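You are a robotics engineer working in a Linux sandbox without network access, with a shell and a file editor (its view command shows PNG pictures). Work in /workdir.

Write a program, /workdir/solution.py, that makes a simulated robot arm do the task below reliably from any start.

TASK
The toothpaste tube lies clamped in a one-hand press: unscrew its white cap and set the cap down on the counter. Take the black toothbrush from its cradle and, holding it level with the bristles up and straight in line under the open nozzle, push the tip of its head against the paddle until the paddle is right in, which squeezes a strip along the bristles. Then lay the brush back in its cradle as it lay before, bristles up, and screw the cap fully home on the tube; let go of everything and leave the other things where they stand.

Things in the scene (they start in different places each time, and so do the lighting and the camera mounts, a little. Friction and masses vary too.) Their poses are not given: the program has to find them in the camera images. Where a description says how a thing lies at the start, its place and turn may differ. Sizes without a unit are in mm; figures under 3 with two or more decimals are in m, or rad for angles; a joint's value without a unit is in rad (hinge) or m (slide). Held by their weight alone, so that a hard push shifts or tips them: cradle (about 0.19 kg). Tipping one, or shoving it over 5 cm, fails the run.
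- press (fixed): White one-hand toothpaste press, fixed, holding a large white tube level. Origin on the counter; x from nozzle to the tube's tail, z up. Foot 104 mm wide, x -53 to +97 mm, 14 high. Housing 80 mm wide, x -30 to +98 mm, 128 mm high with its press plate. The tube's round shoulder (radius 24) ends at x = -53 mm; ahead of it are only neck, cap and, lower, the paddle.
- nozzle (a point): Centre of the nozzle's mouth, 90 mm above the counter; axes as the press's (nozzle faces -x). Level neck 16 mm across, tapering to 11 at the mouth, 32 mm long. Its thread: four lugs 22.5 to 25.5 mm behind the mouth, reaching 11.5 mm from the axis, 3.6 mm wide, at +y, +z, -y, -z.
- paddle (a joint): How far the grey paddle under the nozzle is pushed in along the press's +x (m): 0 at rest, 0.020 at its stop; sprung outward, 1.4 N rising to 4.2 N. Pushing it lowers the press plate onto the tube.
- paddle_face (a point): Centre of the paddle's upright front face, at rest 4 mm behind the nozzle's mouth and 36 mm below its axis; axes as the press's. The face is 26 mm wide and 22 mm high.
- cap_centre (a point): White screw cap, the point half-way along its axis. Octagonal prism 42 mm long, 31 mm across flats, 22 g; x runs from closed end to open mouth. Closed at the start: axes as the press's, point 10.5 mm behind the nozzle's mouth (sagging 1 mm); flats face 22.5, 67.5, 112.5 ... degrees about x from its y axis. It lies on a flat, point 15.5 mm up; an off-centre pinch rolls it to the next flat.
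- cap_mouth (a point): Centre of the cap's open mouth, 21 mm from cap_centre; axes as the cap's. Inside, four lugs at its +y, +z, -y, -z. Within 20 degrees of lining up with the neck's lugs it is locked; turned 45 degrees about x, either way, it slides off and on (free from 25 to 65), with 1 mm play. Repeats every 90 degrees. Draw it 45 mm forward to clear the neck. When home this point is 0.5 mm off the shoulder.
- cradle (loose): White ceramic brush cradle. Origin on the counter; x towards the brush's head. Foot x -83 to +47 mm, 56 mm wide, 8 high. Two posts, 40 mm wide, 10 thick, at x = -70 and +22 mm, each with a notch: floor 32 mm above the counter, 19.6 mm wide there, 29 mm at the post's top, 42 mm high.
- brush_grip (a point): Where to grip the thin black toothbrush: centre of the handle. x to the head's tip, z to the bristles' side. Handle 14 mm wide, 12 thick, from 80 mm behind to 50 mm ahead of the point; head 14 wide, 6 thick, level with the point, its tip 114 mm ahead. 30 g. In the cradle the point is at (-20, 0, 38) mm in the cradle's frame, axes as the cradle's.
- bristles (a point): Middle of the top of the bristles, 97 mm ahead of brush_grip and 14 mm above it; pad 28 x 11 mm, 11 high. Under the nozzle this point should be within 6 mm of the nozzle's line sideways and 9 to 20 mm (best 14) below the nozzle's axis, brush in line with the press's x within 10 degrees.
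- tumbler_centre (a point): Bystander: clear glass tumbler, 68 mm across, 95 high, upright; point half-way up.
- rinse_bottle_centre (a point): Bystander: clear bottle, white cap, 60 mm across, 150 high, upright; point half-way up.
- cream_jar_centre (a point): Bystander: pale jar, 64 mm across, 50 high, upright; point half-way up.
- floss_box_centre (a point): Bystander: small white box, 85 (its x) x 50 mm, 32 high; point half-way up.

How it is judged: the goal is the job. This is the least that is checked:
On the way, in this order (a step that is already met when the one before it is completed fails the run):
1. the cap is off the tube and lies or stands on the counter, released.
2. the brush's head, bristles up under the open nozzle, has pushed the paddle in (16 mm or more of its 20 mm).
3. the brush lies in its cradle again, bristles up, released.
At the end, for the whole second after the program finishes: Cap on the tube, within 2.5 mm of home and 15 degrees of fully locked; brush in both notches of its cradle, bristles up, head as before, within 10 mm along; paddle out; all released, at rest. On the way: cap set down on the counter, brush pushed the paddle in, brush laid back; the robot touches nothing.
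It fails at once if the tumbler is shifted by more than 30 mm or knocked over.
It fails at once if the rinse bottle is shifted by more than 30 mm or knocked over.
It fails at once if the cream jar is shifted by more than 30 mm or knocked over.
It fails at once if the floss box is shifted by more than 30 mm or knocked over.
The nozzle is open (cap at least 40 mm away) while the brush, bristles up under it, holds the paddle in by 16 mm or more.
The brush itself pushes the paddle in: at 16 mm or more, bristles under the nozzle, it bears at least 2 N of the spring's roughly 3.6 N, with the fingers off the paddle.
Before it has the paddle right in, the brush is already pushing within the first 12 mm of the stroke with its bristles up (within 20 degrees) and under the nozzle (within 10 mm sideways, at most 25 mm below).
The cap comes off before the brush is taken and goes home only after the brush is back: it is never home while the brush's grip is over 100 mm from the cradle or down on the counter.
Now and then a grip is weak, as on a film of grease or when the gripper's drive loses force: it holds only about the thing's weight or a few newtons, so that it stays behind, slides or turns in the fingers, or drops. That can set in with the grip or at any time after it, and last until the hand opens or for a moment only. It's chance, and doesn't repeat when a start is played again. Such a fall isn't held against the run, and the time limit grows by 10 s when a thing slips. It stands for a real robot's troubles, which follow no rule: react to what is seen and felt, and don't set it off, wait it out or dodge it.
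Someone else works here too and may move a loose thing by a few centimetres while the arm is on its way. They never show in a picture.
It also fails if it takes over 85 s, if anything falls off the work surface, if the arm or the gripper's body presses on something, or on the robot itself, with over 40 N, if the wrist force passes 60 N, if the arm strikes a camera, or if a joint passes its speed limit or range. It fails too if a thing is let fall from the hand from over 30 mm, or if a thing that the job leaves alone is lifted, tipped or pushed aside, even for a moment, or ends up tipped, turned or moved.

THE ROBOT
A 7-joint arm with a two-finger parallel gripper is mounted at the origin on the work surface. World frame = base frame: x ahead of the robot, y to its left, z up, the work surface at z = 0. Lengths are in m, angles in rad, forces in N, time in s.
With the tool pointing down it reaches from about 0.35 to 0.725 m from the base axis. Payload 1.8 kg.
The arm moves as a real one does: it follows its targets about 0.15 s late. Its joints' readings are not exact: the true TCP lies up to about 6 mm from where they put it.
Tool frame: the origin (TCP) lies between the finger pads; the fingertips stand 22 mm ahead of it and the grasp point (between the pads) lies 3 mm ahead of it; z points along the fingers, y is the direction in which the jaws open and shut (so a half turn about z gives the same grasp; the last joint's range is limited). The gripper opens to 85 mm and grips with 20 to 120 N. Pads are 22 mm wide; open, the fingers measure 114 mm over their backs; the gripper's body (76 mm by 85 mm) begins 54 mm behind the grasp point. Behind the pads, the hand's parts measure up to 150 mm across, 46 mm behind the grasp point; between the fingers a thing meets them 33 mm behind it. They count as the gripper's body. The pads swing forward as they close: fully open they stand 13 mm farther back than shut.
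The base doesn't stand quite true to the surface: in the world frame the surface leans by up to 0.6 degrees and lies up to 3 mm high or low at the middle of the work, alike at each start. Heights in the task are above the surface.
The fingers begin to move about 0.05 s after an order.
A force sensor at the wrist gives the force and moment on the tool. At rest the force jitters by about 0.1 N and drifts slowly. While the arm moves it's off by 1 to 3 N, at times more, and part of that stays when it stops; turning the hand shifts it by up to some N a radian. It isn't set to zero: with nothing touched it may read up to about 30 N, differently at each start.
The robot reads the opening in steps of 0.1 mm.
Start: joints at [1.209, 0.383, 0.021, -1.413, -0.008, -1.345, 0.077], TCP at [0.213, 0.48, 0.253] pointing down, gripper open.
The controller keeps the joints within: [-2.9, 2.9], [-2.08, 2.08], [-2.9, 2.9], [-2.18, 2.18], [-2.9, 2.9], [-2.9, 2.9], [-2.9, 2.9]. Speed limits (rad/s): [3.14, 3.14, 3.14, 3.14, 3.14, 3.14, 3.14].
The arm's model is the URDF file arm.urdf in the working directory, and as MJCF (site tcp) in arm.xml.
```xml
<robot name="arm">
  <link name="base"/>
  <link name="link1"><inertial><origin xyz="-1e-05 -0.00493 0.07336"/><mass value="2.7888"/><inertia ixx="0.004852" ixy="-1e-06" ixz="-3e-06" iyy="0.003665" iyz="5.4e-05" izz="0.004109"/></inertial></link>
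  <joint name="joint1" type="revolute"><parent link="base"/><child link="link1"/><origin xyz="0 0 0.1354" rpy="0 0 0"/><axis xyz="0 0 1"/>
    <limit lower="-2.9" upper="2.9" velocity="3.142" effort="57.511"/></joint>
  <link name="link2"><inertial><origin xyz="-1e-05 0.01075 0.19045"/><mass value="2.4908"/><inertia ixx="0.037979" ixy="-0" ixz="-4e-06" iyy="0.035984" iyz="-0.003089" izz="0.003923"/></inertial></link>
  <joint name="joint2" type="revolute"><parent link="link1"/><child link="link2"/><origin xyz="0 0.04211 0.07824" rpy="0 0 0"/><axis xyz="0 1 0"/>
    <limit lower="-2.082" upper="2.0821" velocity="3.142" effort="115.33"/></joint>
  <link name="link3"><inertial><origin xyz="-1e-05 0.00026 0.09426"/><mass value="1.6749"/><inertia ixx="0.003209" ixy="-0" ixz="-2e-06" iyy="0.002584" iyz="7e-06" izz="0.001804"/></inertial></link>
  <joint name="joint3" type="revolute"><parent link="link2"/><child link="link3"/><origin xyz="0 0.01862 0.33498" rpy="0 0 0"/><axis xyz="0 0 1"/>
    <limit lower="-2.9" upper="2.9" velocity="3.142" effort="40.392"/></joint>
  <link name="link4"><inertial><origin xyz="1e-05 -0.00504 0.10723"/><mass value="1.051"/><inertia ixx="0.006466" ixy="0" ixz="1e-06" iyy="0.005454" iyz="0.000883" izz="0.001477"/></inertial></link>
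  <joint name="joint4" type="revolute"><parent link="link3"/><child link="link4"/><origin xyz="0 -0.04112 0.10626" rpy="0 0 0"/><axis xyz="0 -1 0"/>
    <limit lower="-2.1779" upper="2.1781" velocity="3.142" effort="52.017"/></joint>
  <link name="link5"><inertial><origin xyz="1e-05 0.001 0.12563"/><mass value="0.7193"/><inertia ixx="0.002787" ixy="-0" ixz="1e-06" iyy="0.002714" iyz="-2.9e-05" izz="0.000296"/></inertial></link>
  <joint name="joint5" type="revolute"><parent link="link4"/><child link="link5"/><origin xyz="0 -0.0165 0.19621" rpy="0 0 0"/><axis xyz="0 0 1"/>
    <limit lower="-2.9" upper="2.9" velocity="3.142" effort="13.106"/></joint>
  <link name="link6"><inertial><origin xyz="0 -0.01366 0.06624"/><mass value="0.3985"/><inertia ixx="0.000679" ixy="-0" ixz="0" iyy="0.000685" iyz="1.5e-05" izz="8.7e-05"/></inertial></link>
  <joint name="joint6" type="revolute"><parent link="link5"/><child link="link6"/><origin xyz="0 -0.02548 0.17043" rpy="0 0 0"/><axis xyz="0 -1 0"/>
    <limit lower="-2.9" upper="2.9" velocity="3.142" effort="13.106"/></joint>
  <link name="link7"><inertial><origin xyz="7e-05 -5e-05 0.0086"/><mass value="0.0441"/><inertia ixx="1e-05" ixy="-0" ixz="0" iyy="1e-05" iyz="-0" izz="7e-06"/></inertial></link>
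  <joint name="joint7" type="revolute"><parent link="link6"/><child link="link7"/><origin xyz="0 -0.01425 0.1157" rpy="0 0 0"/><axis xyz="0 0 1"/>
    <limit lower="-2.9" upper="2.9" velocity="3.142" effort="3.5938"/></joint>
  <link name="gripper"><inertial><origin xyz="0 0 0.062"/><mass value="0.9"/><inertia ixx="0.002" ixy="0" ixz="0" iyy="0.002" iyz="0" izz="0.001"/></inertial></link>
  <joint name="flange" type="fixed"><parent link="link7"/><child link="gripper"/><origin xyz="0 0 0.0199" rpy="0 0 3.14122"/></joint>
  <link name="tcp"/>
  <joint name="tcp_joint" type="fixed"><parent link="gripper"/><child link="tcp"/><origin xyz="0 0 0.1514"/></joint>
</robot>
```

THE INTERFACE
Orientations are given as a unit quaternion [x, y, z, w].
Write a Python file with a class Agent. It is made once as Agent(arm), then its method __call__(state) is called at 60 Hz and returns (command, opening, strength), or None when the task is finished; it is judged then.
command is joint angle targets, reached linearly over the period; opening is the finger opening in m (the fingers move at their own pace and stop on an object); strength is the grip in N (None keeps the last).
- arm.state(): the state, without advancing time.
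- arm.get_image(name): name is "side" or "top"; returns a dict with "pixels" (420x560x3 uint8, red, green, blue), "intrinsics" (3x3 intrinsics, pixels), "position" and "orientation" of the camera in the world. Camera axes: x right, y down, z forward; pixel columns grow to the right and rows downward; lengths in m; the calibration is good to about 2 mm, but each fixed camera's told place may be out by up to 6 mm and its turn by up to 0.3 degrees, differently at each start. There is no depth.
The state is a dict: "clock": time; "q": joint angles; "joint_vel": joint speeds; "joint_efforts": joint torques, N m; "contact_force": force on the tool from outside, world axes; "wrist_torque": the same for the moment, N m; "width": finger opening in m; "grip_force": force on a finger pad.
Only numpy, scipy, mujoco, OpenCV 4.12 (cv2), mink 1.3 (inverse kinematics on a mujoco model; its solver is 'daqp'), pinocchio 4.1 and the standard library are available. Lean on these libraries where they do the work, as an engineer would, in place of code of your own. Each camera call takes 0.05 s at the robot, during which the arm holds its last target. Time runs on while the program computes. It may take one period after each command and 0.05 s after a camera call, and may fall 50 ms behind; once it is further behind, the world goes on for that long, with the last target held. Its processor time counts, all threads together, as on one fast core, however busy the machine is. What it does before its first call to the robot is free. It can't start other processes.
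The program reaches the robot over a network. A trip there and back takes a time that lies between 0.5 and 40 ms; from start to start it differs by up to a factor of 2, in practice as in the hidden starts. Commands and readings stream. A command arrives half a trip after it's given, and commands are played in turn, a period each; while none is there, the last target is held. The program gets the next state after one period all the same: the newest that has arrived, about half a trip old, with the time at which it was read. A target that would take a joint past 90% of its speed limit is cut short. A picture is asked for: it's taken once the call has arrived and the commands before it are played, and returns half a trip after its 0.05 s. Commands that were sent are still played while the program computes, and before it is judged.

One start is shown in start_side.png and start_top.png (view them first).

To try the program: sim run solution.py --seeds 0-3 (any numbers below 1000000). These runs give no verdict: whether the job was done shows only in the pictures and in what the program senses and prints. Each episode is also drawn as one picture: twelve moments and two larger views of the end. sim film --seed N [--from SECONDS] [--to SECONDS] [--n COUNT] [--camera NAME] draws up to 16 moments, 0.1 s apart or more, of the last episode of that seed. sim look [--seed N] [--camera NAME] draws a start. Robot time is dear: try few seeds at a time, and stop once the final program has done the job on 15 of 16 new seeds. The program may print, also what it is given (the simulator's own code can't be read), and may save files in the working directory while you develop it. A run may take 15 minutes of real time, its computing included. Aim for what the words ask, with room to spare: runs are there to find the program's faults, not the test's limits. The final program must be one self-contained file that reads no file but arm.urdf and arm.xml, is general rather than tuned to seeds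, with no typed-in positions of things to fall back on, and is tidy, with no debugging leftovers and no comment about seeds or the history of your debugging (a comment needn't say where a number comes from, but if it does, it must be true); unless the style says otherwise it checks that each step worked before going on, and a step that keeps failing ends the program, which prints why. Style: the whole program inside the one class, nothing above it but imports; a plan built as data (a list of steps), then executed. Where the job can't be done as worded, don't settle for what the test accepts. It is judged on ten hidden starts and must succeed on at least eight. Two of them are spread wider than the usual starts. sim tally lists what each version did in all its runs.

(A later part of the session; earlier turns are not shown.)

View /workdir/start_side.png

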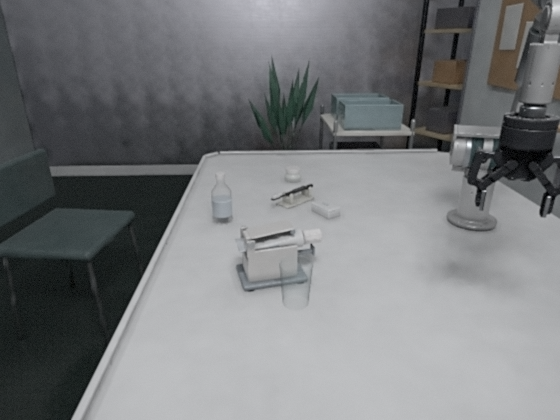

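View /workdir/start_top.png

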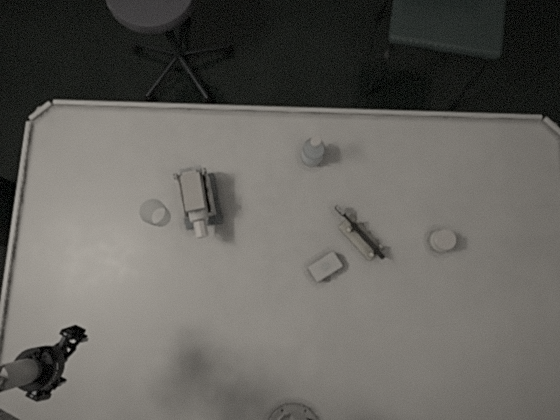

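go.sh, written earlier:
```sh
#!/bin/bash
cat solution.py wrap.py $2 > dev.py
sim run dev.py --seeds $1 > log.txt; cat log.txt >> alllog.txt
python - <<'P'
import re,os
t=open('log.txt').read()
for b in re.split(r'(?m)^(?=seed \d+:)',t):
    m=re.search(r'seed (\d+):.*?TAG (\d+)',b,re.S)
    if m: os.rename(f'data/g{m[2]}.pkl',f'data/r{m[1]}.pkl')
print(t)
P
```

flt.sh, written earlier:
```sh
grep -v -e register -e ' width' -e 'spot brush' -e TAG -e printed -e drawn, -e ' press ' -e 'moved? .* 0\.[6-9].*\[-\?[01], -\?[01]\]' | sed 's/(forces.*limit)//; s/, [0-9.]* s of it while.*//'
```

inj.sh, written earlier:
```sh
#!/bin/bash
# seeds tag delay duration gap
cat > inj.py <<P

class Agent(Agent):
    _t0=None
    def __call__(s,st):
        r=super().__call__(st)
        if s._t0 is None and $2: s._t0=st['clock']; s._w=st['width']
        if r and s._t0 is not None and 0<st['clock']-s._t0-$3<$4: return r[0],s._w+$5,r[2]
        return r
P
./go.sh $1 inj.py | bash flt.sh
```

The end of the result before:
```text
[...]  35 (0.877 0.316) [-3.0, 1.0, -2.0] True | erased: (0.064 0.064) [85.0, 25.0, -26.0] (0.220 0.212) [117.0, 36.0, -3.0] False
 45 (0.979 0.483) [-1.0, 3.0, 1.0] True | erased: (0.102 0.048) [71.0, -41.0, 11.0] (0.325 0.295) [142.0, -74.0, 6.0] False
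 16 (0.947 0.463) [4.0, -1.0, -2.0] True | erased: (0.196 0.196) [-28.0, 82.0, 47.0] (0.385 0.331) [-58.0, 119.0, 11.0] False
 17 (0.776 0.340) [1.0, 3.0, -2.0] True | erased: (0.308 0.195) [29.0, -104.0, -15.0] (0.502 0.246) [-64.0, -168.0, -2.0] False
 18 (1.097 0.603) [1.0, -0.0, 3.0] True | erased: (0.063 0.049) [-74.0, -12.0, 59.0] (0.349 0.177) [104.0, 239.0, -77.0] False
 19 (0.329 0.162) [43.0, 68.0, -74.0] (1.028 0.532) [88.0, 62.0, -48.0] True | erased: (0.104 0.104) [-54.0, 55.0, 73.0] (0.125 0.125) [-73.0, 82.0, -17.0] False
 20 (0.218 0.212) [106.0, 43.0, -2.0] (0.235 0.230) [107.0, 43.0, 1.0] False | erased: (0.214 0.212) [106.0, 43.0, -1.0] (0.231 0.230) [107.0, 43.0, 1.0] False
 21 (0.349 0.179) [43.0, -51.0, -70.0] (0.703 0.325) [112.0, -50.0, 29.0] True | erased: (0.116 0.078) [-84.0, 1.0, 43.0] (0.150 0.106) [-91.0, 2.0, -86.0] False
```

```bash
cd /workdir; wc solution.py; sed -n 1,520p solution.py
```

```bash
cd /workdir; cat go.sh flt.sh inj.sh wrap.py ed.py; sim tally | tail -30
```

```text
  997  6053 54971 solution.py
import itertools
from collections import Counter, deque
from types import SimpleNamespace

import cv2
import mink
import mujoco
import numpy as np
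from scipy.optimize import minimize
from scipy.spatial import ConvexHull
from scipy.spatial.transform import Rotation


class Agent:
    """Uncaps the tube, pastes the brush, lays the brush back and caps the tube.

    Things are found by matching edge models to the pictures. The press is then gauged by touch, which also
    registers both cameras to the arm. Poses are 4x4 matrices. The hand's frame is the tool's turned half a
    turn about x, so that z is up when the fingers point down. Actions are generators, one yield a period.
    """

    class Fault(Exception):
        """A step found that it did not work."""

    DT = 1 / 60
    TRIES = 4
    FINGERTIP = 0.022
    PAD_HALF = 0.011
    WRIST = 0.287                    # from the TCP back to joint 6
    GRIP_FORCE = 40
    FIRM_GRIP = 28
    JOINT_STIFFNESS = np.array([700, 1200, 300, 480, 55, 220, 30])  # N m / rad, roughly
    CAMERA_TURN = -0.011             # hand-eye calibration: the turn about the base from cameras to joint readings

    CAP_HOME = (-0.0745, 0, 0.090)   # cap's centre in the press's frame
    CAP_END = -0.095                 # its closed end when pushed against the shoulder
    CAP_FLATS = 0.031
    CAP_CORNERS = 0.0316             # a firm grip wider than this has the cap by its corners
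    CAP_GRIP = (-0.005, 0, 0.011)    # hand in the cap's frame: the fingertips stay off the counter
    TWIST = np.pi / 8                # the hand rolls between -TWIST and +TWIST to turn the cap
    PADDLE_FACE = -0.081
    PADDLE_STROKE = 0.020
    BRUSH_WIDTH = 0.014
    BRUSH_TIP = 0.114
    BRUSH_HEAD = [(x / 1000, 0, 0) for x in range(90, 105, 2)]  # pale when seen from the bristles' side
    BRUSH_SEAT = (-0.020, 0, 0.038)  # brush in the cradle's frame
    BETWEEN_POSTS = (-0.026, 0.018)  # grips along the brush that keep the fingers off the cradle's posts
    PASTE_HEIGHT = 0.0615            # of the brush's axis: bristles 14.5 mm below the nozzle's
    CARRY_HEIGHT = 0.126             # of the brush's axis: the fingertips clear the tumbler

    def __init__(self, arm):
        cv2.setNumThreads(1)
        self.arm = arm
        self.model = mujoco.MjModel.from_xml_path("arm.xml")
        self.sensed = mink.Configuration(self.model)
        self.ik = mink.Configuration(self.model)
        self.tool_task = mink.FrameTask("tcp", "site", 1.0, 0.1)
        self.elbow_task = mink.PostureTask(self.model, cost=[0, 0, 0.1, 0, 0, 0, 0])
        self.elbow_task.set_target(np.zeros(7))
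        self.limits = [mink.ConfigurationLimit(self.model, min_distance_from_limits=0.025)]
        self.shapes = self.make_shapes()
        self.camera_shift = {"top": np.zeros(3), "side": np.zeros(3)}
        self.opening, self.strength = 0.085, 20
        self.force_zero = np.zeros(3)
        self.weakest_grip = 0.0
        self.cap_grip = self.pose(*self.CAP_GRIP)
        self.neck_line = np.zeros(2)
        self.last_seen = {}
        self.cradle_bias = np.eye(4)
        self.brush_astray = False
        self.lock_in_doubt = False
        self.program = self.execute(self.make_plan())

    def __call__(self, state):
        self.state = state
        self.sensed.update(state["q"])
        self.hand = self.sensed.get_transform_frame_to_world("tcp", "site").as_matrix() * [1, -1, -1, 1]
        self.weakest_grip = min(self.weakest_grip, state["grip_force"])
        try:
            next(self.program)
        except StopIteration:
            return None
        self.tool_task.set_target(mink.SE3.from_matrix(self.target * [1, -1, -1, 1]))
        for _ in range(2):
            step = mink.solve_ik(self.ik, [self.tool_task, self.elbow_task], 1.0, "daqp", 1e-4, limits=self.limits)
            self.ik.integrate_inplace(step, 1.0)
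        return self.ik.q.copy(), self.opening, self.strength

    def note(self, *a): pass  #DBG
#DBG
    # ------------------------------------------------------------------ plan

    def make_plan(self):
        """The steps in order, each with the steps to go through before it is tried again."""
        retake_brush = [self.stand_back, self.find_brush, self.take_brush]
        retake_cap = [self.stand_back, self.find_cap, self.take_cap]
        return [
            (self.survey, []),
            (self.gauge_counter, []),
            (self.gauge_cap_end, []),
            (self.gauge_shoulder, []),
            (self.unscrew_cap, []),
            (self.set_cap_down, []),
            (self.find_brush, [self.stand_back]),
            (self.take_brush, [self.stand_back, self.find_brush]),
            (self.push_paddle, [self.lay_brush_back, self.refind_brush, self.take_brush]),
            (self.lay_brush_back, [self.present_brush]),
            (self.find_cap, [self.stand_back]),
            (self.check_brush, [*retake_brush, self.present_brush, self.lay_brush_back, self.find_cap]),
            (self.take_cap, [self.stand_back, self.find_cap]),
            (self.put_cap_on, [self.set_cap_down, *retake_cap]),
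            (self.lock_cap, []),
            (self.prove_lock, [self.lock_cap]),
            (self.check_cap, [self.regrip_cap_on_neck, self.prove_lock]),
        ]

    def execute(self, plan):
        self.ik.update(self.state["q"])
        self.start, self.target = self.hand, self.hand.copy()
        remedies = dict(plan)
        queue, faults = deque(step for step, _ in plan), Counter()
        while queue:
            step = queue.popleft()
            self.note(step.__name__)  #DBG
            try:
                yield from step()
            except self.Fault as fault:
                faults[step] += 1
                if faults[step] == self.TRIES:
                    print(f"Giving up: {step.__name__} failed {self.TRIES} times; {fault}.")
                    return
                print(f"{step.__name__}: {fault}; trying again.")
                queue.extendleft(reversed([*remedies.get(step, []), step]))
        print("Done: brush pasted and back in its cradle, cap locked.")

    def require(self, condition, complaint):
        if not condition:
            raise self.Fault(complaint)

    # ------------------------------------------------------------------ steps: finding and gauging

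    def survey(self):
        """Finds the press and the brush, and chooses a clear spot for the cap."""
        top, side = yield from self.look()
        guesses = [self.pose(x, y, 0, yaw) for x in (0.5, 0.6, 0.7) for y in np.arange(-0.35, 0.36, 0.1)
                   for yaw in np.radians(np.arange(-48, 49, 6))]
        _, rough = self.search("press", [top], guesses, 0.056, 0.004, stride=4)[0]
        score, self.press = self.fit("press", [top], rough, [0], [-0.002, 0.002], None, [-0.04, 0, 0.04])
        self.require(score > 0.42, "the press is not to be seen")
        _, from_side = self.fit("press", [side], self.press, [-0.01, 0, 0.01], None, [-0.01, 0, 0.01])
        self.camera_shift["side"] += self.press[:3, 3] - from_side[:3, 3]
        self.first_views = top, side
        self.cap_end_pixels = [self.project(view, self.place(pose, self.cap_end_grid()))
                               for view, pose in ((top, self.press), (side, from_side))]
        self.outward = np.sign(self.press[1, 3] - self.spot_brush(top)[1, 3])
        self.park = self.clear_spot()
        self.note(' press', score, self.press, 'park', self.park)  #DBG

    def clear_spot(self):
        """A bare patch of counter in reach, ahead of the nozzle and beside the brush's way to it."""
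        x, y = (a.ravel() for a in np.mgrid[-0.32:-0.1:0.01, -0.25:0.251:0.01])
        spots = self.place(self.press, np.c_[x, y, 0 * x])
        cost = (np.hypot(x + 0.18, y - 0.07 * self.outward) + 0.2 * (abs(y) < 0.055)
                + 10 * (0.09 - self.room_at(spots)).clip(0) + 20 * (0.385 - np.hypot(*spots.T[:2])).clip(0))
        return self.press @ self.pose(x[cost.argmin()], y[cost.argmin()])

    def register(self, axis, distance):
        """Shifts the cameras, and all that was seen through them, along an axis of the press."""
        self.note(' register', axis, distance)  #DBG
        for position in (self.press[:3, 3], self.park[:3, 3], *self.camera_shift.values()):
            position += self.press[:3, axis] * distance

    def gauge_counter(self):
        self.opening = 0
        yield from self.move(self.above(self.park, 0.19), self.above(self.park, self.FINGERTIP + 0.012))
        touch = yield from self.probe([0, 0, -1], 0.025, 0.013, 3.5)
        self.require(touch is not None, "the counter was not felt")
        self.register(2, touch[2, 3] - self.FINGERTIP - self.park[2, 3])

    def touch_cap_end(self, standoff):
        """Pushes the shut fingers against the cap's end; returns how far beyond its expected place it is."""
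        expected = self.press @ self.pose(self.CAP_END - self.PAD_HALF, 0, 0.102)
        start = expected @ self.pose(-standoff)
        self.opening = 0
        yield from self.move(self.raised(0.125), self.above(start, 0.02), start)
        touch = yield from self.probe(self.press[:3, 0], standoff + 0.025, 0.02, 2.5)
        back = self.target @ self.pose(-0.012)
        yield from self.move(back, self.above(back, 0.045), settle=False)
        self.require(touch is not None, "the cap's end was not felt")
        return self.relative(expected, touch)[0]

    def gauge_cap_end(self):
        self.register(0, (yield from self.touch_cap_end(0.018)))

    def gauge_shoulder(self):
        """Centres the hand on the tube's shoulder: an off-centre pinch on the cap itself would spin it."""
        pinch = self.press @ self.pose(-0.052, 0, 0.096)
        self.opening = 0.085
        yield from self.move(self.above(pinch, 0.05), pinch)
        for _ in itertools.chain(self.close(0.04), self.wait(0.1)):
            self.comply([0, 1, 0])
            yield
        yield from self.unwind()
        self.register(1, self.relative(self.press, self.hand)[1])
        width, self.opening = self.state["width"], 0.058
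        self.note(' width', width)  #DBG
        yield from self.wait(0.1)
        self.require(0.043 < width < 0.051, "the fingers did not close on the tube's shoulder")

    # ------------------------------------------------------------------ steps: the cap

    def on_neck(self, roll, x=0.0, y=0.0, z=0.0):
        """The hand's pose when it holds the cap at an offset from home."""
        return self.press @ self.pose(*self.CAP_HOME) @ self.pose(x, y, z, roll=roll) @ self.pose(*self.CAP_GRIP)

    def cap_offset(self):
        """The held cap's offset from home, in the press's axes."""
        return self.relative(self.press, self.hand @ np.linalg.inv(self.pose(*self.CAP_GRIP)))[:3] - self.CAP_HOME

    def grip_cap_on_neck(self, roll, x=0.0):
        yield from self.release(0.048)
        yield from self.move(self.on_neck(roll, x, 0, -0.001))
        for _ in self.grip():
            self.comply([0, 1, 1])
            yield

    def regrip_cap_on_neck(self):
        """Pushes a cap that was left on the neck as far on as it goes, and grips it there."""
        x = yield from self.touch_cap_end(0.035)
        self.opening = 0.048
        yield from self.move(self.on_neck(0, x, 0, 0.045), self.on_neck(0, x), settle=False)
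        yield from self.grip_cap_on_neck(-self.TWIST, x)

    def unscrew_cap(self):
        if self.cap_offset()[2] > 0.03:
            yield from self.regrip_cap_on_neck()
        else:
            yield from self.move(self.on_neck(0), settle=False)
            yield from self.grip_cap_on_neck(-self.TWIST)
        self.require(self.holds(self.CAP_FLATS), "the fingers did not close on the cap")
        # A cap held by its corners is half-way between locked and free, and would be so again after 45 degrees.
        by_corners = self.state["width"] > self.CAP_CORNERS
        self.note(' gripped', self.state["width"], self.state["grip_force"], self.cap_offset()*1e3)  #DBG
        yield from self.twist(np.radians(33 if by_corners else 45))
        path = yield from self.slide(-0.052, 0.028, 6)
        self.note(' drawn', path[-1]*1e3, self.weakest_grip, self.state["width"])  #DBG
        if path[-1, 0] > -0.04:
            yield from self.unwind()
            yield from self.slide(0, 0.012, 3, patience=0.3)
            yield from self.unwind()
            raise self.Fault("the cap does not slide off")
        self.neck_line = np.median(path[(path[:, 0] < -0.005) & (path[:, 0] > -0.022), 1:], axis=0)
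        yield from self.move(self.on_neck(self.TWIST, -0.068, *self.neck_line), settle=False)
        if not self.holds(self.CAP_FLATS):
            yield from self.stand_back()
            self.cap = self.above(self.park, self.CAP_FLATS / 2)
            self.require(self.spot_cap((yield from self.look())), "the cap stayed on the neck")

    def set_cap_down(self):
        """Lowers the cap until the counter is felt; one that has slipped out is looked for on the counter."""
        self.cap = self.above(self.park, self.CAP_FLATS / 2)
        down = self.cap @ self.cap_grip
        if self.holds(self.CAP_FLATS):
            yield from self.move(self.raised(0.125), self.at_height(down, 0.128), self.above(down, 0.006))
        if not self.holds(self.CAP_FLATS):
            yield from self.stand_back()
            self.require(self.spot_cap((yield from self.look())), "the cap fell out of sight")
            return
        touch = yield from self.probe([0, 0, -1], 0.014, 0.009, 2.5)
        self.require(touch is not None, "the counter was not felt under the cap")
        # Noting how deep the cap sits in the fingers lets it be taken again just as it came off the neck.
        deeper = touch[2, 3] - down[2, 3] - (self.state["width"] - 0.0302) / 2
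        self.note(' deeper', deeper, self.neck_line*1e3, self.weakest_grip)  #DBG
        if abs(deeper) < 0.003 and self.weakest_grip > self.FIRM_GRIP:
            self.cap_grip[2, 3] += deeper
        yield from self.release(0.048)
        yield from self.move(self.raised(0.13), settle=False)

    def find_cap(self):
        """Finds the cap on the counter and brings the open hand over it."""
        self.require(self.spot_cap((yield from self.look())), "the cap is not to be seen")
        self.opening = 0.054
        hover = self.cap_grasp() @ self.pose(z=0.06)
        yield from self.move(self.raised(0.17), self.above(hover, 0.085), hover, settle=False)

    def cap_grasp(self):
        """The hand's pose on the lying cap: upright if there is room, else leaning and turned to miss the press."""
        half = [(x, y, z) for x in (-0.013, 0.013) for y in (0.027, 0.042) for z in np.arange(-0.02, 0.03, 0.008)]
        half += [(x, y, z) for x in (-0.02, 0.02) for y in (0, 0.025, 0.05, 0.07) for z in np.arange(0.03, 0.15, 0.01)]
        half += [(x, y, z) for x in (-0.04, 0.04) for y in (0, 0.02, 0.04) for z in np.arange(0.05, 0.15, 0.01)]
        hand = np.vstack([half, np.multiply(half, [1, -1, 1])])

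        def clearance(grasp):
            points = self.place(np.linalg.inv(self.press) @ grasp, hand)
            return min(0.012, *((points @ planes[:, :3].T + planes[:, 3]).max(axis=1).min()
                                for planes in self.shapes["press"][1]))

        leaning = [self.cap @ self.pose(yaw=yaw) @ self.pose(-0.007, 0, 0.011, pitch=pitch)
                   for yaw in (0, -0.25, 0.25, -0.5, 0.5) for pitch in (-0.4, -0.6, -0.8)]
        in_reach = [grasp for grasp in leaning if np.hypot(*self.place(grasp, [0, 0, self.WRIST])[:2]) > 0.375]
        grasp = max([self.cap @ self.cap_grip, *in_reach], key=clearance)
        self.require(clearance(grasp) > 0, "the cap lies too close to the press to be gripped")
        return grasp

    def take_cap(self):
        self.require(not (yield from self.moved("cap", self.cap)), "the cap has been moved")
        grasp = self.cap_grasp()
        yield from self.move(grasp)
        yield from self.grip()
        if self.state["width"] > self.CAP_FLATS:
            yield from self.release(self.state["width"] + 0.011)
            yield from self.grip()
        self.note(' gripped', self.state["width"], self.state["grip_force"])  #DBG
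        if not self.holds(self.CAP_FLATS):
            yield from self.release(0.054)
            yield from self.move(grasp @ self.pose(z=0.06), settle=False)
            raise self.Fault("the fingers did not close on the cap's flats")
        if self.coords(grasp)[4] < -0.1:
            clear = self.pose(*(-0.05 * self.press[:2, 0]), 0.015) @ grasp @ self.pose(pitch=0.25)
            yield from self.move(self.above(grasp, 0.006), clear, self.above(self.park, 0.075),
                                 self.above(self.park, 0.05))
            yield from self.probe([0, 0, -1], 0.03, 0.015, 2.5)
            yield from self.release(0.048)
            self.cap = self.above(self.park, self.CAP_FLATS / 2)
            raise self.Fault("the cap had to be fetched from under the nozzle first")

    def put_cap_on(self):
        y, z = self.neck_line
        clear = self.on_neck(self.TWIST, -0.066, y, z)
        yield from self.move(self.raised(0.128), self.above(clear, 0.02), clear, self.on_neck(self.TWIST, -0.046, y, z))
        for lift in (0, 0.003):
            if not self.holds(self.CAP_FLATS) or self.state["grip_force"] < self.FIRM_GRIP:
                break
            if lift:
                yield from self.move(self.on_neck(self.TWIST, -0.042, y, z + lift))
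            path = yield from self.slide(-0.012, 0.02, 4)
            self.note(' on', path[-1]*1e3, self.state["width"], self.weakest_grip)  #DBG
            if path[-1, 0] > -0.014 and self.holds(self.CAP_FLATS):
                return
            yield from self.unwind()
            yield from self.slide(-0.042, 0.025, 6)
        yield from self.move(clear, settle=False)
        raise self.Fault("the cap slipped or does not go onto the neck")

    def lock_cap(self):
        """Pushes the cap home and turns it. A cap that has rolled to its next flat meets the neck's lugs
        instead: it goes home during the first turn, and is locked by a second."""
        for _ in range(2):
            before = (yield from self.slide(0.008, 0.012, 3.5, patience=0.3))[-1, 0]
            self.note(' home', self.cap_offset()*1e3, self.force())  #DBG
            yield from self.twist(-2 * self.coords(self.target)[5], push=3)
            home = self.cap_offset()[0]
            self.note(' turned', self.cap_offset()*1e3, self.state["width"], self.weakest_grip)  #DBG
            if home - before < 0.005:
                break
        self.lock_in_doubt |= (abs(home) > 0.004 or abs(home - before) > 0.002
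                               or self.weakest_grip < self.FIRM_GRIP or self.state["width"] > self.CAP_FLATS)

    def prove_lock(self):
        """Unless locking felt just as it should, tugs at the cap with a fresh grip and pushes it home again."""
        if not self.lock_in_doubt:
            return
        roll = self.coords(self.target)[5]
        yield from self.unwind()
        yield from self.grip_cap_on_neck(roll)
        if self.state["width"] > self.CAP_CORNERS:
            yield from self.grip_cap_on_neck(0)
            yield from self.twist(roll, push=3)
        pulled = (yield from self.slide(-0.008, 0.02, 5.5, patience=0.4))[-1, 0]
        self.note(' tug', pulled, self.force() @ self.press[:3, :3], self.state["width"])  #DBG
        yield from self.unwind()
        yield from self.slide(0.008, 0.012, 3.5, patience=0.5)
        self.require(pulled > -0.008, "the cap is not locked")

    def check_cap(self):
        """Lets go, and checks that the cap's end is seen where it was at the start."""
        yield from self.unwind()
        self.note(' locked', self.cap_offset()*1e3, self.force() @ self.press[:3, :3], self.state["width"], self.coords(self.hand)[5]*57.3)  #DBG
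        yield from self.release(0.05)
        yield from self.move(self.target @ self.pose(-0.004, 0, 0.055), settle=False)
        yield from self.stand_back()
        self.lock_in_doubt = True
        self.require(self.cap_at_home((yield from self.look())), "the cap is not seen at home")

    # ------------------------------------------------------------------ steps: the brush

    def find_brush(self):
        top, side = yield from self.look()
        self.last_seen["brush"] = side
        self.brush = self.spot_brush(top)
        if self.brush_astray:
            self.brush = self.lift_to_height(self.brush, top, side)
        else:
            self.cradle = self.brush @ np.linalg.inv(self.pose(*self.BRUSH_SEAT))
        self.note(' brush', self.brush)  #DBG

    def paste_pose(self, travel):
        """The brush in line under the nozzle, its tip this far past the resting paddle's face."""
        return self.press @ self.pose(self.PADDLE_FACE + travel - self.BRUSH_TIP, 0, self.PASTE_HEIGHT)

    def refind_brush(self):
        if self.brush_astray:
            yield from self.stand_back()
            yield from self.find_brush()

    def take_brush(self):
        """Grips the handle from above, in the cradle or wherever the brush has fallen."""
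        fallen = self.brush[2, 3] < 0.028
        along = min(np.arange(-0.07, 0.041, 0.005), key=self.brush_grip_cost) if fallen else 0.002
        # Leaning the hand keeps the wrist in reach when the work is close to the robot.
        nearest = min(np.hypot(*pose[:2, 3]) for pose in (self.paste_pose(-0.035), self.brush @ self.pose(along)))
        grasp = self.brush @ self.pose(along, pitch=np.clip((0.375 - nearest) / 0.25, 0, 0.45)) @ self.pose(z=0.01)
        self.opening = 0.03 if fallen else 0.034
        if np.hypot(*self.relative(grasp, self.target)[:2]) > 0.06:
            way = [self.raised(0.17), self.at_height(grasp, 0.17)]
        else:
            way = []
        yield from self.move(*way, self.above(grasp, 0.045), settle=False)
        self.require(not (yield from self.moved("brush", self.brush)), "the brush has been moved")
        if fallen:
            yield from self.settle()
            yield from self.probe([0, 0, -1], self.target[2, 3] - 0.012, 0.025, 3)
            yield from self.move(self.above(self.target, 0.003))
        else:
            yield from self.move(grasp)
        self.brush_grip = np.linalg.inv(self.brush) @ self.target
        yield from self.grip()
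        self.note(' gripped', self.state["width"], self.state["grip_force"], along)  #DBG
        self.brush_on_side = self.state["width"] < self.BRUSH_WIDTH - 0.0022
        if not self.holds(self.BRUSH_WIDTH):
            self.brush_astray = True
            yield from self.release(max(0.03, self.state["width"] + 0.01))
            raise self.Fault("the fingers did not close on the brush's handle")
        if not self.BETWEEN_POSTS[0] <= along <= self.BETWEEN_POSTS[1]:
            bearing = np.arctan2(self.brush[1, 3], self.brush[0, 3])
            clear = self.pose(yaw=bearing) @ self.pose(0.36, 0, self.brush[2, 3]) @ self.brush_grip
            yield from self.move(self.above(self.target, 0.05), self.above(clear, 0.05), self.above(clear, 0.006))
            yield from self.probe([0, 0, -1], 0.012, 0.012, 2.5)
            yield from self.release(0.03)
            raise self.Fault("the brush had to be drawn clear first")

    def brush_grip_cost(self, along):
        """Low for a grip near the fallen brush's middle that has bare counter under both fingers."""
        fingers = self.place(self.brush, [(along, y, 0) for y in (-0.028, -0.014, 0, 0.014, 0.028)])
        return abs(along) + 20 * max(0, 0.014 - self.room_at(fingers).min())

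    def brush_route(self):
        """Hand poses from over the brush's place, round the front of the press, to over the paste pose."""
        near, far = (self.pose(*pose[:2, 3], self.CARRY_HEIGHT, self.coords(pose)[3]) @ self.brush_grip
                     for pose in (self.paste_pose(-0.035), self.brush))
        drawn_in = far.copy()
        drawn_in[:2, 3] *= min(1, np.hypot(*near[:2, 3]) / np.hypot(*far[:2, 3]))
        return [far, drawn_in, near]

    def present_brush(self):
        """Brings the brush in front of the paddle and measures how it sits in the fingers."""
        yield from self.move(*self.brush_route(), self.paste_pose(-0.016) @ self.brush_grip)
        yield from self.measure_brush_grip()

    def measure_brush_grip(self):
        self.views = yield from self.look()
        if self.holds(self.BRUSH_WIDTH):
            expected = self.hand @ np.linalg.inv(self.brush_grip)
            guesses = [expected @ self.pose(pitch=pitch) for pitch in np.arange(-1.5, 1.51, 0.05)]
            _, rough = self.search("brush", self.views[1:], guesses, 0.018, 0.003, stride=3, plane=[0, 2])[0]
            score, seen = self.fit("brush", self.views[1:], rough, [-0.015, 0, 0.015], None, [0], None, [0])
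            self.note(' in hand', score, np.linalg.inv(expected) @ seen, self.weakest_grip)  #DBG
            if score > 0.13:
                self.brush_grip = np.linalg.inv(seen) @ self.hand

    def push_paddle(self):
        taken = self.brush_grip
        yield from self.present_brush()
        self.require(self.holds(self.BRUSH_WIDTH), "the brush is no longer in the hand")
        x, _, z, _, pitch, _ = self.coords(taken @ np.linalg.inv(self.brush_grip))
        if max(abs(x), abs(z)) < 0.01 and abs(pitch) < 0.04 and not self.brush_astray:
            self.cradle_bias = self.pose(x, 0, z)  # so small an offset is the cameras' error at the cradle, not slip
        self.require(not self.brush_on_side, "the brush is held on its side")
        self.require(self.state["grip_force"] > self.FIRM_GRIP and abs(pitch) < 0.2, "the brush is slipping")
        yield from self.move(self.paste_pose(-0.014) @ self.brush_grip)
        touch = yield from self.probe(self.press[:3, 0], 0.06, 0.018, 8, travel=0.014 + self.PADDLE_STROKE + 0.007)
        self.note(' pushed', self.relative(self.paste_pose(0), self.hand @ np.linalg.inv(self.brush_grip))*1e3, self.force() @ self.press[:3, :3], self.weakest_grip)  #DBG
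        yield from self.wait(0.3)
        yield from self.look()  #DBG
        yield from self.move(self.paste_pose(-0.018) @ self.brush_grip)
        yield from self.measure_brush_grip()
        self.require(touch is not None and self.holds(self.BRUSH_WIDTH), "the paddle's stop was not felt")
        stroke = self.relative(self.paste_pose(0), touch @ np.linalg.inv(self.brush_grip))[0]
        self.require(stroke > self.PADDLE_STROKE / 2, "the brush was stopped short")

    def lay_brush_back(self):
        """Lowers the brush into the notches by feel; a brush that has slipped out is marked as astray."""
        self.brush_astray = True
        if not self.holds(self.BRUSH_WIDTH):
            return
        side = self.views[1]
        pale_head = self.shade_at(side, self.hand @ np.linalg.inv(self.brush_grip), self.BRUSH_HEAD) > 0.7
        self.spot_cradle(self.views)
        self.brush = self.cradle @ self.pose(*self.BRUSH_SEAT)
        seat = self.brush @ self.cradle_bias
        # However the brush has slid or swung, the fingers must come down between the posts, and nearly upright.
        x, _, z, _, pitch, _ = self.coords(self.brush_grip)
        safe_x, safe_pitch = np.clip(x, *self.BETWEEN_POSTS), np.clip(pitch, -0.5, 0.55)
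        self.brush_grip = self.pose(safe_x, 0, z, pitch=safe_pitch)
        down = seat @ self.brush_grip
        yield from self.move(*self.brush_route()[::-1], self.above(down, 0.04), settle=False)
        if self.holds(self.BRUSH_WIDTH):
            self.require(not (yield from self.moved("cradle", self.cradle)), "the cradle has been moved")
            yield from self.move(self.above(down, 0.012))
            touch = yield from self.probe([0, 0, -1], 0.018, 0.014, 2.5)
            self.note(' laid', None if touch is None else touch[2, 3] - down[2, 3], self.weakest_grip, pale_head)  #DBG
            yield from self.release(0.034)
            if self.brush_on_side:
                yield from self.roll_brush(seat, 1 if pale_head else -1)
            self.brush_astray = (x, pitch) != (safe_x, safe_pitch)
        yield from self.move(self.raised(0.15), settle=False)

    def roll_brush(self, seat, way):
        """Tips a brush that lies on its side in the cradle over onto its back."""
        first, last = (seat @ self.pose(roll=roll * way) @ self.pose(z=0.012) for roll in (-0.55, 0.62))
```

```text
#!/bin/bash
cat solution.py wrap.py $2 > dev.py
sim run dev.py --seeds $1 > log.txt; cat log.txt >> alllog.txt
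python - <<'P'
import re,os
t=open('log.txt').read()
for b in re.split(r'(?m)^(?=seed \d+:)',t):
    m=re.search(r'seed (\d+):.*?TAG (\d+)',b,re.S)
    if m: os.rename(f'data/g{m[2]}.pkl',f'data/r{m[1]}.pkl')
print(t)
P
grep -v -e register -e ' width' -e 'spot brush' -e TAG -e printed -e drawn, -e ' press ' -e 'moved? .* 0\.[6-9].*\[-\?[01], -\?[01]\]' | sed 's/(forces.*limit)//; s/, [0-9.]* s of it while.*//'
#!/bin/bash
# seeds tag delay duration gap
cat > inj.py <<P

class Agent(Agent):
    _t0=None
    def __call__(s,st):
        r=super().__call__(st)
        if s._t0 is None and $2: s._t0=st['clock']; s._w=st['width']
        if r and s._t0 is not None and 0<st['clock']-s._t0-$3<$4: return r[0],s._w+$5,r[2]
        return r
P
./go.sh $1 inj.py | bash flt.sh

import pickle as _pk
_Base=Agent
class Agent(_Base):
    def __init__(s,arm):
        s._log=[];s._shots=[];s._notes=[];s._tag=''; super().__init__(arm)
    def note(s,tag,*a):
        def f(x):
            if isinstance(x,np.ndarray) and x.shape==(4,4): return str((s.coords(x)*[1e3,1e3,1e3,57.3,57.3,57.3]).round(1).tolist())
            if isinstance(x,np.ndarray): return str(x.round(2).tolist())
            if isinstance(x,(float,np.floating)): return '%.4f'%x
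            if isinstance(x,(tuple,list)): return '('+' '.join(map(f,x))+')'
            return str(x)[:90]
        if tag[0]!=' ': s._step=tag; s._tag=tag; return
        s._tag=tag; print('%.1f'%s.state['clock'],tag,*map(f,a))
    def _put(s,k,v): _pk.dump((k,v),s._f); s._f.flush()
    def make_view(s,name,shots):
        if not hasattr(s,'_f'):
            tag='%08d'%(abs(int(shots[0]['position'][0]*1e8))); print('TAG',tag); s._f=open('data/g%s.pkl'%tag,'wb')
        s._put('shots',dict(t=s.state['clock'],tag=s._step,name=name,shots=shots,shift=s.camera_shift[name].copy(),q=s.state['q'],hand=s.hand,width=s.state['width']))
        s._put('vars',{k:v for k,v in vars(s).items() if isinstance(v,np.ndarray)})
        return super().make_view(name,shots)
    def __call__(s,st):
        r=super().__call__(st)
        s._put('log',(st,s.target.copy(),s.hand,s.force_zero,s._tag,s.opening))
        return r
import re
class F:
    def __init__(s,f='solution.py'): s.f=f; s.t=open(f).read()
    def rep(s,a,b):
        assert s.t.count(a)==1,(s.t.count(a),a); s.t=s.t.replace(a,b)
    def fn(s,name,new):
        a=s.t.index(f'    def {name}('); m=re.search(r'\n\n    (def |@|# ---)',s.t[a:]); b=a+m.start()+1 if m else len(s.t)
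        s.t=s.t[:a]+new.lstrip('\n')+s.t[b+(0 if new else 1):]
    def save(s): open(s.f,'w').write(s.t)
versions 1-7: 40 runs
version 8, dev.py: 3 runs, on seeds 0-2; peak wrist force 22 N, highest fall 0 mm, largest shift of a thing to be left alone 0 mm
version 9, dev.py: 6 runs, on seeds 1,3-7; peak wrist force 12 N, highest fall 1 mm, largest shift of a thing to be left alone 0 mm
version 10, dev.py: 8 runs, on seeds 8-15; peak wrist force 15 N, highest fall 0 mm, largest shift of a thing to be left alone 0 mm
version 11, grab.py: 48 runs, on seeds 24-71; peak wrist force 0 N, highest fall 0 mm, largest shift of a thing to be left alone 0 mm
version 12, dev.py: 6 runs, on seeds 15,28,35,38,44-45; peak wrist force 34 N, highest fall 0 mm, largest shift of a thing to be left alone 0 mm
version 13, dev.py: 2 runs, on seeds 35,45; peak wrist force 13 N, highest fall 70 mm, largest shift of a thing to be left alone 0 mm
version 14, dev.py: 2 runs, on seeds 16-17; peak wrist force 60 N, highest fall 84 mm, largest shift of a thing to be left alone 11 mm
version 15, dev.py: 1 runs, on seeds 18; peak wrist force 16 N, highest fall 0 mm, largest shift of a thing to be left alone 0 mm
version 16, dev.py: 1 runs, on seeds 19; peak wrist force 61 N, highest fall 40 mm, largest shift of a thing to be left alone 0 mm
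version 17, dev.py: 1 runs, on seeds 20; peak wrist force 12 N, highest fall 0 mm, largest shift of a thing to be left alone 0 mm
version 18, dev.py: 2 runs, on seeds 16-17; peak wrist force 21 N, highest fall 85 mm, largest shift of a thing to be left alone 5 mm
version 19, dev.py: 2 runs, on seeds 19,21; peak wrist force 18 N, highest fall 38 mm, largest shift of a thing to be left alone 0 mm
The program as it stands hasn't run.
```

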